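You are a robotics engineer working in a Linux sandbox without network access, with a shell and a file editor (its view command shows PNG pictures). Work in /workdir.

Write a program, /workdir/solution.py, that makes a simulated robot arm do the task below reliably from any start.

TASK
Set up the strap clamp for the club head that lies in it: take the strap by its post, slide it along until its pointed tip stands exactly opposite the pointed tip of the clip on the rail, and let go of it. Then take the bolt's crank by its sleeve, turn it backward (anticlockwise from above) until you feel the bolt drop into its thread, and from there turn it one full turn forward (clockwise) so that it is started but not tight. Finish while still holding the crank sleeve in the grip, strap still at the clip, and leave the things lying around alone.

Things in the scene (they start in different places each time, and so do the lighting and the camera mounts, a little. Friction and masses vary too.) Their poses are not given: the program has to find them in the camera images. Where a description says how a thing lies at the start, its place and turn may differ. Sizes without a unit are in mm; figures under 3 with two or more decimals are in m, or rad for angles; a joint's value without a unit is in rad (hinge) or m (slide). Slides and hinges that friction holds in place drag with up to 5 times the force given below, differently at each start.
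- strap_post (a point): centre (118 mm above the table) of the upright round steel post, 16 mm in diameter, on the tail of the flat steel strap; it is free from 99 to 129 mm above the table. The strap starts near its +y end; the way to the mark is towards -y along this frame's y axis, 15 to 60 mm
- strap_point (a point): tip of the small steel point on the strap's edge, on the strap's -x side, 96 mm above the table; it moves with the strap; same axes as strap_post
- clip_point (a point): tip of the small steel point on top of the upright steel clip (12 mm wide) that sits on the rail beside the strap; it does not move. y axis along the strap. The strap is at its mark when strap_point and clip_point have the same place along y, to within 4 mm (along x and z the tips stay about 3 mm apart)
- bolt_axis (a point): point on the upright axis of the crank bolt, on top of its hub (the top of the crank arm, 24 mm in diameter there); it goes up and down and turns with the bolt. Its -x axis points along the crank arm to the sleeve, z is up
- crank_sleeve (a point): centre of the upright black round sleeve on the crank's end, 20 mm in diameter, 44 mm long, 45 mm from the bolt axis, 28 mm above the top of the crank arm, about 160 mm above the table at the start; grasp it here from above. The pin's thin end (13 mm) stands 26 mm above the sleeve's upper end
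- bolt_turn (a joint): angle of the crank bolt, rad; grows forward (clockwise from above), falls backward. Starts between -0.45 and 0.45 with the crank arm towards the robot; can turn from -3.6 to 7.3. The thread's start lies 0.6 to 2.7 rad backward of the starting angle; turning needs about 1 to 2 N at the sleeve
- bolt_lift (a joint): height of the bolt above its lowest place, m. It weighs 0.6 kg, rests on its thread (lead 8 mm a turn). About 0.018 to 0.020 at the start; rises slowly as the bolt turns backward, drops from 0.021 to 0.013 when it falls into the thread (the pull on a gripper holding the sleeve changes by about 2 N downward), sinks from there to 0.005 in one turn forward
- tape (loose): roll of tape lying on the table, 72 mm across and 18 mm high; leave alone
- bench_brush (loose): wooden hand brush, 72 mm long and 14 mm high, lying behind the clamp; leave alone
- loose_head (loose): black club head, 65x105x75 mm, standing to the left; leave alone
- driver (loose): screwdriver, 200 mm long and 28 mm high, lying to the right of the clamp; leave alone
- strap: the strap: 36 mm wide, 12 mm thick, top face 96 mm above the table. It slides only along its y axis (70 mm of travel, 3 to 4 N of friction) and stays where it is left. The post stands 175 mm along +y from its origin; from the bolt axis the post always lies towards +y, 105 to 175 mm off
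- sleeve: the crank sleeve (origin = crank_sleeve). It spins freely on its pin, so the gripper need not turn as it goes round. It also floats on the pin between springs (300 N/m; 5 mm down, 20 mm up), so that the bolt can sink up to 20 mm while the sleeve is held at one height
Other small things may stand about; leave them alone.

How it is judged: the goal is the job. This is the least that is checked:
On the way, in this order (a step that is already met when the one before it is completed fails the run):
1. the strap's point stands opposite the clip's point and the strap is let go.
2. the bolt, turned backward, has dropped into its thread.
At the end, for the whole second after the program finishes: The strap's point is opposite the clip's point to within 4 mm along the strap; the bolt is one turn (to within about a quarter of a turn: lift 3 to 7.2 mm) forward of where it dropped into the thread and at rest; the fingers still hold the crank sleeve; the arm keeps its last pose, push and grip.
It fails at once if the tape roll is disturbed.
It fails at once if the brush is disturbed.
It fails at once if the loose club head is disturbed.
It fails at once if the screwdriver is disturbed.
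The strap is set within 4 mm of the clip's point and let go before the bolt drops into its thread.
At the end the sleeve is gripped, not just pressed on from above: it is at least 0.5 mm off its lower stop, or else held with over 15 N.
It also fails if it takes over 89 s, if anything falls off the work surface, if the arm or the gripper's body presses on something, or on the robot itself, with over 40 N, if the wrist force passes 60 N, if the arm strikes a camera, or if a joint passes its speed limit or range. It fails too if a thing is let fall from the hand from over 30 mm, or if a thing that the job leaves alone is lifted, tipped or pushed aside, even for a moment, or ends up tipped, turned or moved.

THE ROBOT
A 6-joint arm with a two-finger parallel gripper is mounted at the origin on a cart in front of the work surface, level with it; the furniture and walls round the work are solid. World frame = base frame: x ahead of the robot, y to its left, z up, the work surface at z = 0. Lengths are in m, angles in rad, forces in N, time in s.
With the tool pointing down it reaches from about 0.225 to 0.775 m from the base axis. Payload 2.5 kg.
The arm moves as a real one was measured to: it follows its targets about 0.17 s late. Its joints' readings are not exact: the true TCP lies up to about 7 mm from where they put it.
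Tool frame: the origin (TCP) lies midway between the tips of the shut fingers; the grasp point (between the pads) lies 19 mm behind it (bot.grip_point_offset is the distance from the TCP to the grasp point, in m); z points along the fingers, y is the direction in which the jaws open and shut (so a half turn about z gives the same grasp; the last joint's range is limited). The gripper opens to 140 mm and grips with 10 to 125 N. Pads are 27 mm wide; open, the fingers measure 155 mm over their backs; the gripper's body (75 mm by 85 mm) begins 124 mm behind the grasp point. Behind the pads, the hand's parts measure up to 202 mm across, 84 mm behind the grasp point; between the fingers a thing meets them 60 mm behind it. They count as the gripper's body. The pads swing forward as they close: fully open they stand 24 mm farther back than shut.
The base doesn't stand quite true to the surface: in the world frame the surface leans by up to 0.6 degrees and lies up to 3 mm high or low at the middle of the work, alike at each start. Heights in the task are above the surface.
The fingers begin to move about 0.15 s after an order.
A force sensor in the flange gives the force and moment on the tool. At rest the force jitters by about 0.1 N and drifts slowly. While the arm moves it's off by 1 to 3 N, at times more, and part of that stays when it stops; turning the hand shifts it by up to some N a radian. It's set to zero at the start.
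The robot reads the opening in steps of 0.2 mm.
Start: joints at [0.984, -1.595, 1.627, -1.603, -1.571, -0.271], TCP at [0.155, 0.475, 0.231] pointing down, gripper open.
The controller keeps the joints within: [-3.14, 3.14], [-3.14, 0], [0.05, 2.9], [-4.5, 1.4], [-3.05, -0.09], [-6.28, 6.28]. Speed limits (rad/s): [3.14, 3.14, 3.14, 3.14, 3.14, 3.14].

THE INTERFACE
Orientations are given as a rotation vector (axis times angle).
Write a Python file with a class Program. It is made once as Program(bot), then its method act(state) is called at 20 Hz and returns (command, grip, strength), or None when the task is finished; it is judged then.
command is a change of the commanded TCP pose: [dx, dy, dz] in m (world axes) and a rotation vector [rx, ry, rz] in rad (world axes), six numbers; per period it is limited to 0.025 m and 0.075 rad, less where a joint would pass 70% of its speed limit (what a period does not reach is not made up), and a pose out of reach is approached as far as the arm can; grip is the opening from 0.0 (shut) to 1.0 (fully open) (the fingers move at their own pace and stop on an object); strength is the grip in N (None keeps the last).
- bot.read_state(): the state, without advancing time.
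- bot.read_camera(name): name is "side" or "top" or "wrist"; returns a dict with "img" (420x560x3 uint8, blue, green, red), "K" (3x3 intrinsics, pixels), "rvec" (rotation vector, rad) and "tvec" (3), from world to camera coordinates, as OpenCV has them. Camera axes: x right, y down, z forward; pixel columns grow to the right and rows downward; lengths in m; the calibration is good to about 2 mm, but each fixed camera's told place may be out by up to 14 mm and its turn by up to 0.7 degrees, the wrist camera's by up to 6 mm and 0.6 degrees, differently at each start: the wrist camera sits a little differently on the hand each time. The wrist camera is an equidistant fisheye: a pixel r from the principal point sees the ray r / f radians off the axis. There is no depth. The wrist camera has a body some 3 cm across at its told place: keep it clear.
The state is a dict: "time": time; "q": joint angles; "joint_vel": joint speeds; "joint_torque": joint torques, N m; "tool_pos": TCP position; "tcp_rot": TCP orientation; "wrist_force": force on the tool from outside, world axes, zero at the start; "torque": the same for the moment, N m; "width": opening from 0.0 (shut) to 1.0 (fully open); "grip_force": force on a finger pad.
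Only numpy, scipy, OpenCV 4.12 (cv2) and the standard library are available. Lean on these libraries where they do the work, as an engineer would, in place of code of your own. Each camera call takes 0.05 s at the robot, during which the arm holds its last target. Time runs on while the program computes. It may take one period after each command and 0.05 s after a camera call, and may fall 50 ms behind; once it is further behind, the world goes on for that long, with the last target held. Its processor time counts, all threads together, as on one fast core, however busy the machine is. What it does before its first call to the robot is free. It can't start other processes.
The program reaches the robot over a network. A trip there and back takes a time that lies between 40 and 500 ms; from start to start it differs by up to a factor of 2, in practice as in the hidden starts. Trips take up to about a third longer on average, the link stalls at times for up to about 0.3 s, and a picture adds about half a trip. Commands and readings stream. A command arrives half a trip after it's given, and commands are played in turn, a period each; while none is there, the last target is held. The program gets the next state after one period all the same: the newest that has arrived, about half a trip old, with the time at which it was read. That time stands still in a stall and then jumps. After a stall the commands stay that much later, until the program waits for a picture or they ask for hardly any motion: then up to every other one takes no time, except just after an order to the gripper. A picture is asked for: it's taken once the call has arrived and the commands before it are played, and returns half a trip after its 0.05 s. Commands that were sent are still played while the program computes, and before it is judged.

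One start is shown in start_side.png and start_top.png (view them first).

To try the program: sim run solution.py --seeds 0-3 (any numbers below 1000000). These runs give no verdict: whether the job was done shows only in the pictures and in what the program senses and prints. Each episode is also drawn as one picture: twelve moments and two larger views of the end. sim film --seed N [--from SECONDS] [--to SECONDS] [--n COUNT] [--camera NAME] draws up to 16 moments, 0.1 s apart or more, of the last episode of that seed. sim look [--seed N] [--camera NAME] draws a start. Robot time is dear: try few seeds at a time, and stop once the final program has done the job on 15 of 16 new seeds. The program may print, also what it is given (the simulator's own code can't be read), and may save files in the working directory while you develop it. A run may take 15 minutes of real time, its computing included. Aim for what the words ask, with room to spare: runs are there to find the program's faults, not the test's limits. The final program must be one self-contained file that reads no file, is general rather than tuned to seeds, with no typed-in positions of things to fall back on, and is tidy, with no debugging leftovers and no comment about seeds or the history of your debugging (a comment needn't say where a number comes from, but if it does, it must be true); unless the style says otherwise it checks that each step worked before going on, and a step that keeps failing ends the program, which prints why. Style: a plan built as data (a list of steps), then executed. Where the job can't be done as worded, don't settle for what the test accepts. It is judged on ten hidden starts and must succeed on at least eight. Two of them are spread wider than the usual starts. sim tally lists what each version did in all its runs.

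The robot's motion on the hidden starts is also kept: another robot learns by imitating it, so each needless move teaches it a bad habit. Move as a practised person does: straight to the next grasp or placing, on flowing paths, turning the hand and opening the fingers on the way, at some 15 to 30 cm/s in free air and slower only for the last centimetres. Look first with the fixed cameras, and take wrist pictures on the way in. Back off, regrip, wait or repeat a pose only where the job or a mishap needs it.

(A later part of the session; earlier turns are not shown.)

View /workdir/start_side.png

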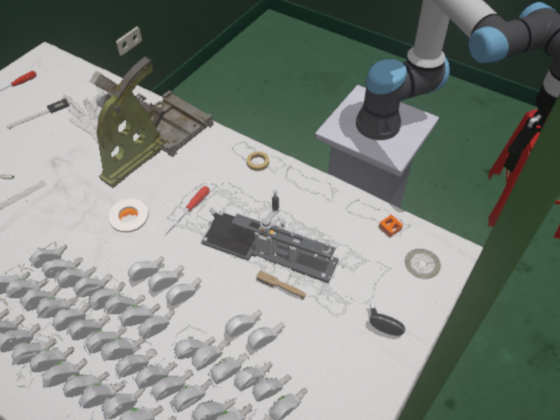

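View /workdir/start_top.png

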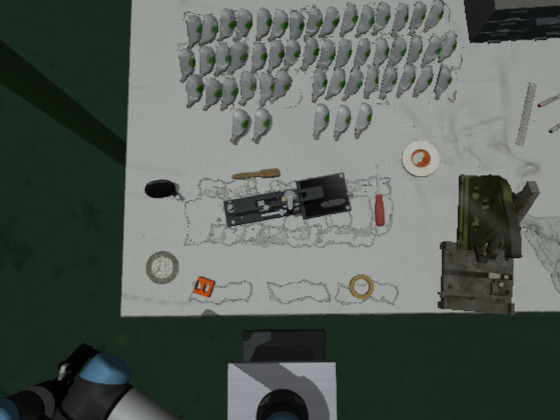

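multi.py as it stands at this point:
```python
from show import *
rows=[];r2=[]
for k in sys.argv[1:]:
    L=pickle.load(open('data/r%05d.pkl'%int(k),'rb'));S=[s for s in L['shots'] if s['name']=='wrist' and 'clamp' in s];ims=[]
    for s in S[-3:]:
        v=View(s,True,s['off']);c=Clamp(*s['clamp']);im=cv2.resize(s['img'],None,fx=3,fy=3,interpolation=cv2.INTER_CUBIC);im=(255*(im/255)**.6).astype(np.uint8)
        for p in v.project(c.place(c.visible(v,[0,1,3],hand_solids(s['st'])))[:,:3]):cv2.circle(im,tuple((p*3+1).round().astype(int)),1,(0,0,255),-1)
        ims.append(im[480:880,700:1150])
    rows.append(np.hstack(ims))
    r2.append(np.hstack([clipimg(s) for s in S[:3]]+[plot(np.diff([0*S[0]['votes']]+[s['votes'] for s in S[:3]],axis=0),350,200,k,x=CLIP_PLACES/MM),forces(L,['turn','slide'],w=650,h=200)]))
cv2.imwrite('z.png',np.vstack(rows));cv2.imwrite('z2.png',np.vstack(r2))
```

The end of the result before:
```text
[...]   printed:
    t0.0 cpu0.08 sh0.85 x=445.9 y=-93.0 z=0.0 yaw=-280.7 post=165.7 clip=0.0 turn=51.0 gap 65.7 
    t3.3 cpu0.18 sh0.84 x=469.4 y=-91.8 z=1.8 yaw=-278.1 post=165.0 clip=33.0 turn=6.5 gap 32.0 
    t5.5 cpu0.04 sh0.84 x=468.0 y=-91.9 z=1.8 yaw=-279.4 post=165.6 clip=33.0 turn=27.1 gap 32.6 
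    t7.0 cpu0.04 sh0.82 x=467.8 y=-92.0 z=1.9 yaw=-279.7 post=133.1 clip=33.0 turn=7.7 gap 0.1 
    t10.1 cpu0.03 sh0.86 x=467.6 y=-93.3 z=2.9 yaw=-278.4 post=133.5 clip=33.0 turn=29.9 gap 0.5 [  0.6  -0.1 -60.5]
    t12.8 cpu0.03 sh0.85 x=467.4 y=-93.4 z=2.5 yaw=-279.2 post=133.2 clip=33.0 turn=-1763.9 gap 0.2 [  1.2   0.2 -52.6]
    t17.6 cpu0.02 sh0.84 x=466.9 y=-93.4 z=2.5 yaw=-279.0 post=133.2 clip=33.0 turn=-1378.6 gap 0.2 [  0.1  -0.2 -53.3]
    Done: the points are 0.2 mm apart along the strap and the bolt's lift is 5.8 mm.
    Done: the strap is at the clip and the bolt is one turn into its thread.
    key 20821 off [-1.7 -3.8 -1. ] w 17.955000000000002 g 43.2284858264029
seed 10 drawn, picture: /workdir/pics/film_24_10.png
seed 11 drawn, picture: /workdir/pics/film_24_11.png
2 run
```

```bash
cd /workdir; python3 multi.py 36128 17471 31797 79475 20821; sim film --seed 1 --from 6.5 --to 10 --n 12 --camera wrist; sed -n '/^# -* the program/,$p' solution.py; awk 'length>100' solution.py
```

View /workdir/z2.png

```text
picture: /workdir/pics/part_0_1.png
# ---------------------------------------------------------------- the program

STROKE = 140 * MM
OPEN = 0.35                     # finger opening on the way to the post and the sleeve
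GRIP_FORCE = 40.0               # N
BUMP_FORCE = 15.0               # N; more than this in free air is a collision
JAM_FORCE = 40.0                # N; more than this while holding a part is a jam
DROP_FORCE = 1.4                # N; a sudden downward pull of this much is taken for the drop
GIVE = 0.2 * MM                 # m/s that the hand yields for each N pushing it off its path
FLEX = 0.2 * MM                 # m that a held part trails the hand for each N of drag
PIN_FLEX = 0.11 * MM            # m that the pin shifts along the pads for each N
SMOOTHING = 0.06                # s; the arm runs a circle smaller by (rate * this) ** 2
CLIP_MARGIN = 3.0               # votes by which the clip's place must beat any other
FIT_SHARE = 0.45                # share of the model's edges that a good fit finds at least
TRIES = 3

# How far the clamp may be from its last estimate, in the first wrist picture and in later ones.
LOOSE = Clamp(5 * MM, 5 * MM, 5 * MM, 0.005, 0.005, 0.02, post=3 * MM, turn=0.1, hub=0.5 * MM)
CLOSE = Clamp(2 * MM, 2 * MM, 1 * MM, 0.002, 0.002, 0.005, post=3 * MM, turn=0.05, hub=0.3 * MM)

LOOKOUT = (-25, 15, 185)        # TCP places, in mm on the strap ...
POST_GRASP = (0, 0, 109)
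SLEEVE_GRASP = (-45, 0, 16)     # ... and on the crank
PIN_IN_HAND = -60.5             # mm along the tool's z axis to the pin's end, at that grasp

# A step with `retry_from` lets go, backs off and resumes at that step if it fails.
Step = namedtuple("Step", "name action settings retry_from", defaults=({}, None))


def eased(duration):
    """The share of a move done after each period, starting and ending at rest."""
    count = max(int(np.ceil(duration / PERIOD)), 6)
    return 0.5 - 0.5 * np.cos(np.pi * np.arange(1, count + 1) / count)


def spoke(bearing):
    return CRANK_RADIUS * np.array([np.cos(bearing), np.sin(bearing), 0.0])


def strongest_drop(readings):
    """Size and bearing of the largest downward step in a list of (bearing, upward force)."""
    if len(readings) < 14:
        return 0.0, None
    bearings, forces = np.array(readings).T
    windows = sliding_window_view(np.pad(forces, (6, 0), "reflect"), 20)
    steps = np.median(windows[:, :12], axis=1) - np.median(windows[:, -4:], axis=1)
    return steps.max(), bearings[steps.argmax() + 9]


class Program:
    def __init__(self, bot):
        self.bot = bot
        self.state = None
        self.target = self.heading = None       # commanded TCP place, and direction of its x axis
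        self.opening = 1.0
        self.camera_mount = self.camera_offset = None
        self.clamp = None
        self.clip_votes = np.zeros(len(CLIP_PLACES))
        self.free_force = np.zeros(3)           # the sensor's reading with nothing touched
        self.centre = self.bearing = None       # the TCP's circle, and its angle on it, anticlockwise
        self.start_bearing = self.drop_bearing = None
        self.pin_at_grip = None                 # the pin's end in the tool frame
        self.commands = self.run()

    def act(self, state):
        self.state = state
        return next(self.commands, None)

    def run(self):
        rotation, self.target = tool_to_world(self.state)
        self.heading = np.arctan2(rotation[1, 0], rotation[0, 0])
        names, failures, pending = [step.name for step in PLAN], [], list(PLAN)
        while pending:
            step = pending.pop(0)
            try:
                yield from step.action(self, **step.settings)
            except StepFailed as reason:
                failures.append(step.name)
                if step.retry_from is None or failures.count(step.name) == TRIES:
                    print(f"Stopped at '{step.name}': {reason}.")
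                    return
                print(f"Trying again after '{step.name}': {reason}.")
                pending = RECOVERY + PLAN[names.index(step.retry_from):]
        print("Done: the strap is at the clip and the bolt is one turn into its thread.")

    # ---- moving and feeling

    @property
    def position(self):
        return np.asarray(self.state["tool_pos"])

    @property
    def force(self):
        return self.state["wrist_force"] - self.free_force

    def command(self, target, turn=0.0):
        move = np.r_[target - self.target, 0.0, 0.0, turn]
        self.target, self.heading = target, self.heading + turn
        return move, self.opening, GRIP_FORCE

    def hold(self, duration):
        for _ in range(round(duration / PERIOD)):
            yield self.command(self.target)

    def wait_until(self, condition, timeout):
        for _ in range(round(timeout / PERIOD)):
            if condition():
                break
            yield self.command(self.target)
        return condition()

    def guard(self, limit):
        if np.linalg.norm(self.force) > limit:
            raise StepFailed(f"the hand met {np.linalg.norm(self.force):.0f} N of resistance")

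    def travel(self, points, speed, force_limit=BUMP_FORCE):
        """Follow the Bezier curve from here by `points`, lining the jaws up with the strap."""
        curve = BPoly(np.array([self.target, *points])[:, None], [0, 1])
        length = np.linalg.norm(np.diff(curve(np.linspace(0, 1, 30)), axis=0), axis=1).sum()
        turn = np.pi + self.clamp.yaw - self.heading
        shares = eased(max(length / speed, abs(turn) / 0.85))
        for share, step in zip(shares, np.diff(shares, prepend=0.0)):
            self.guard(force_limit)
            yield self.command(curve(share), turn * step)

    def arrived(self, tolerance):
        return np.linalg.norm(self.position - self.target) < tolerance

    def holds(self, diameter):
        return (self.state["grip_force"] > 0.5 * GRIP_FORCE
                and abs(self.state["width"] * STROKE - diameter) < 5 * MM)

    def hand_bearing(self):
        """Where the hand really is on its circle, counted like the commanded bearing."""
        x, y, _ = self.position - self.centre
        return self.bearing + np.angle(complex(x, y) * np.exp(-1j * self.bearing))

    def crank(self, angle):
        """One period along the thread's helix, whose centre gives way to radial force."""
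        self.guard(JAM_FORCE)
        outward = spoke(self.hand_bearing()) / CRANK_RADIUS
        give = GIVE * PERIOD * (self.force @ outward) * outward
        self.centre = self.centre + give + RISE * angle * UP
        self.bearing += angle
        widening = 1 + (SMOOTHING * angle / PERIOD) ** 2
        return self.command(self.centre + widening * spoke(self.bearing))

    def feel_for_drop(self, limit, rate):
        """Crank backward until a drop is felt or `limit` is reached; return the readings."""
        readings, speed = {}, 0.0
        while strongest_drop(list(readings.values()))[0] < DROP_FORCE:
            if self.bearing < limit:
                speed = min(speed + rate / 5, rate)
            elif speed < 0.001 * rate:
                break
            else:
                speed /= 2
            yield self.crank(speed * PERIOD)
            readings[self.state["time"]] = self.hand_bearing(), self.force[2]
        for share in (0.6, 0.3):
            yield self.crank(share * speed * PERIOD)
        return list(readings.values())

    # ---- looking

    def wrist_view(self):
        view = View(self.bot.read_camera("wrist"), True, self.camera_offset)
        self.state = self.bot.read_state()
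        return view, hand_solids(self.state)

    def look(self, fit):
        """The result of fit(), which takes a picture; try again if the fit is poor."""
        for _ in range(TRIES):
            result, share = fit()
            if share >= FIT_SHARE:
                return result
            yield from self.hold(0.1)
        raise StepFailed(f"the picture shows only {share:.0%} of the expected edges")

    def with_clip(self, clamp, share, view, hand):
        """The clip's point is faint in shadow, so all good pictures vote on its place."""
        if share >= FIT_SHARE:
            self.clip_votes += clamp.clip_votes(view, hand)
        return clamp._replace(clip=CLIP_PLACES[self.clip_votes.argmax()]), share

    def fit_top(self):
        return find_clamp(View(self.bot.read_camera("top"), fisheye=False))

    def fit_all(self):
        view, hand = self.wrist_view()
        clamp = self.clamp.search_place(view, 39, hand)
        clamp, _ = clamp.refine(view, LOOSE._replace(turn=0.0, hub=0.0), (5, 3), hand)
        clamp = clamp.search(view, STRAP, "post", clamp.post + np.arange(-20, 21) * MM, hand)
        clamp = clamp.search(view, CRANK, "turn", START_TURNS, hand)
        return self.with_clip(*clamp.refine(view, LOOSE, (3, 2, 1.5), hand), view, hand)

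    def fit_strap(self):
        view, hand = self.wrist_view()
        clamp = self.clamp.search(view, STRAP, "post", self.clamp.post + np.arange(-8, 13) * MM, hand)
        return self.with_clip(*clamp.refine(view, CLOSE, (3, 2, 1.5), hand), view, hand)

    def fit_from_crank(self):
        """With the sleeve in the hand: the clamp, and the pin's end in the tool frame."""
        view, hand = self.wrist_view()
        own_view = View({**self.camera_mount, "img": view.image}, True, self.camera_offset)
        if self.pin_at_grip is None:
            grid = box(range(-8, 9), range(-4, 5), [PIN_IN_HAND])
            pin = find_pin(own_view, grid, (3 * MM, 3 * MM, 0))
        else:
            flex = PIN_FLEX * self.force @ tool_to_world(self.state)[0][:, 0]
            grid = self.pin_at_grip + box([flex / MM], range(-4, 5), range(-5, 17))
            pin = find_pin(own_view, grid, (0, 3 * MM, 5 * MM))
        rotation, origin = tool_to_world(self.state)
        clamp = self.clamp.turned_to(origin)
        clamp, share = clamp.refine(view, CLOSE, (4, 2, 1.5), hand, parts=(BASE, STRAP))
        return (clamp.turned_to(origin + rotation @ pin), pin), share

    # ---- the steps

    def survey(self):
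        self.clamp = yield from self.look(self.fit_top)
        self.camera_mount = mount_of(self.bot.read_camera("wrist"), self.state)
        self.camera_offset = wrist_camera_offset(self.camera_mount)

    def approach(self, speed):
        self.opening = OPEN
        lookout = self.clamp.point(STRAP, LOOKOUT)
        above = lookout + 0.25 * (self.target - lookout) + 40 * MM * UP
        yield from self.travel([above, lookout], speed, force_limit=2 * BUMP_FORCE)
        self.clamp = yield from self.look(self.fit_all)
        self.free_force = np.array(self.state["wrist_force"])       # turning the hand shifts it

    def reach_post(self, speed):
        grasp = self.clamp.point(STRAP, POST_GRASP)
        yield from self.travel([grasp + 50 * MM * UP, grasp + 30 * MM * UP, grasp], speed)

    def grip(self, diameter):
        if not (yield from self.wait_until(lambda: self.arrived(8 * MM), 1.5)):
            raise StepFailed("the hand does not get to the grasp")
        self.guard(BUMP_FORCE)
        self.opening = 0.0
        yield from self.hold(0.2)
        self.free_force = np.array(self.state["wrist_force"])
        if not (yield from self.wait_until(lambda: self.holds(diameter), 2.5)):
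            raise StepFailed(f"the fingers stopped at {self.state['width'] * STROKE / MM:.0f} mm")

    def slide_strap(self, speed, tolerance):
        self.clamp = yield from self.look(self.fit_strap)
        for _ in range(TRIES + 1):
            along, gap = self.clamp.axes[:, 1], self.clamp.gap
            preload, slid = self.force @ along, 0.0
            for share in eased(abs(gap) / speed + 0.4):
                self.guard(JAM_FORCE)
                drag = self.force @ along
                step = share * (gap + FLEX * (drag - preload)) - slid
                slid += step
                sideways = GIVE * PERIOD * (self.force - drag * along)
                yield self.command(self.target - step * along + sideways)
            yield from self.hold(0.15)
            self.clamp = self.clamp._replace(post=self.clamp.post - gap)
            self.clamp = yield from self.look(self.fit_strap)
            if abs(self.clamp.gap) < tolerance:
                break
        else:
            raise StepFailed(f"the points stay {self.clamp.gap / MM:.1f} mm apart")
        rivals = self.clip_votes[abs(CLIP_PLACES - self.clamp.clip) > 3 * MM]
        if self.clip_votes.max() - rivals.max() < CLIP_MARGIN:
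            raise StepFailed("the clip's point cannot be made out")

    def let_go(self):
        self.opening = OPEN
        if not (yield from self.wait_until(lambda: self.state["width"] > 0.5 * OPEN, 2.0)):
            raise StepFailed("the fingers do not open")

    def back_off(self, height, speed):
        yield from self.travel([self.target + height * UP], speed, force_limit=np.inf)
        self.clamp = yield from self.look(self.fit_all)
        self.free_force = np.array(self.state["wrist_force"])

    def reach_sleeve(self, speed):
        """One arc up off the post, over the pin's end and down round the sleeve."""
        grasp = self.clamp.point(CRANK, SLEEVE_GRASP)
        risen = np.r_[self.target[:2], grasp[2] + 80 * MM]
        yield from self.travel([risen, grasp + 115 * MM * UP, grasp + 85 * MM * UP, grasp], speed)

    def check_strap(self, tolerance):
        """Check from the crank that the strap is at the clip; return where the pin's end is."""
        self.clamp, pin = yield from self.look(self.fit_from_crank)
        if abs(self.clamp.gap) > tolerance:
            raise StepFailed(f"the strap has moved {self.clamp.gap / MM:.1f} mm off the clip")
        return pin

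    def size_up_crank(self, tolerance):
        self.pin_at_grip = yield from self.check_strap(tolerance)
        self.bearing = self.start_bearing = np.pi + self.clamp.yaw - self.clamp.turn
        self.centre = self.target - spoke(self.bearing)

    def turn_back(self, most, rate):
        """Turn until the drop is felt; the pin, sunk into the held sleeve, then confirms it."""
        limit, readings = self.start_bearing + most, []
        while self.bearing < limit:
            readings += yield from self.feel_for_drop(limit, rate)
            self.clamp, pin = yield from self.look(self.fit_from_crank)
            if pin[2] - self.pin_at_grip[2] > LEAD / 2:
                _, self.drop_bearing = strongest_drop(readings)
                return
        raise StepFailed("the bolt does not drop into its thread")

    def turn_forward(self, angle, rate):
        way = self.drop_bearing - angle - self.bearing
        for step in way * np.diff(eased(abs(way) / rate), prepend=0.0):
            yield self.crank(step)
        yield from self.hold(0.2)

    def check_result(self, tolerance, lifts, diameter):
        if not self.holds(diameter):
            raise StepFailed("the sleeve has slipped from the fingers")
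        pin = yield from self.check_strap(tolerance)
        sunk = pin[2] - self.pin_at_grip[2]
        lift = HIGHEST_LIFT + RISE * (self.hand_bearing() - self.drop_bearing) - sunk
        if not lifts[0] < lift < lifts[1]:
            raise StepFailed(f"the bolt stands {lift / MM:.1f} mm above its lowest place")
        print(f"Done: the points are {abs(self.clamp.gap) / MM:.1f} mm apart along the strap "
              f"and the bolt's lift is {lift / MM:.1f} mm.")


RECOVERY = [
    Step("open the fingers", Program.let_go),
    Step("back off and look again", Program.back_off, dict(height=75 * MM, speed=0.12)),
]

PLAN = [
    Step("find the clamp", Program.survey),
    Step("approach the clamp", Program.approach, dict(speed=0.2)),
    Step("reach for the post", Program.reach_post, dict(speed=0.1), "reach for the post"),
    Step("grip the post", Program.grip, dict(diameter=16 * MM), "reach for the post"),
    Step("slide the strap to the clip", Program.slide_strap, dict(speed=0.06, tolerance=1.5 * MM)),
    Step("let go of the post", Program.let_go),
    Step("reach for the sleeve", Program.reach_sleeve, dict(speed=0.16), "reach for the sleeve"),
    Step("grip the sleeve", Program.grip, dict(diameter=20 * MM), "reach for the sleeve"),
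    Step("size up the crank", Program.size_up_crank, dict(tolerance=4 * MM)),
    Step("turn back until the bolt drops", Program.turn_back, dict(most=3.0, rate=0.8)),
    Step("turn one turn forward", Program.turn_forward, dict(angle=2 * np.pi, rate=1.6)),
    Step("check the result", Program.check_result,
         dict(tolerance=4 * MM, lifts=(3 * MM, 7.2 * MM), diameter=20 * MM)),
]
        """The picture's support for the edges at each of `values` of one field, and their places."""
        self.centre = self.bearing = None       # the TCP's circle, and its angle on it, anticlockwise
        clamp = self.clamp.search(view, STRAP, "post", self.clamp.post + np.arange(-8, 13) * MM, hand)
```

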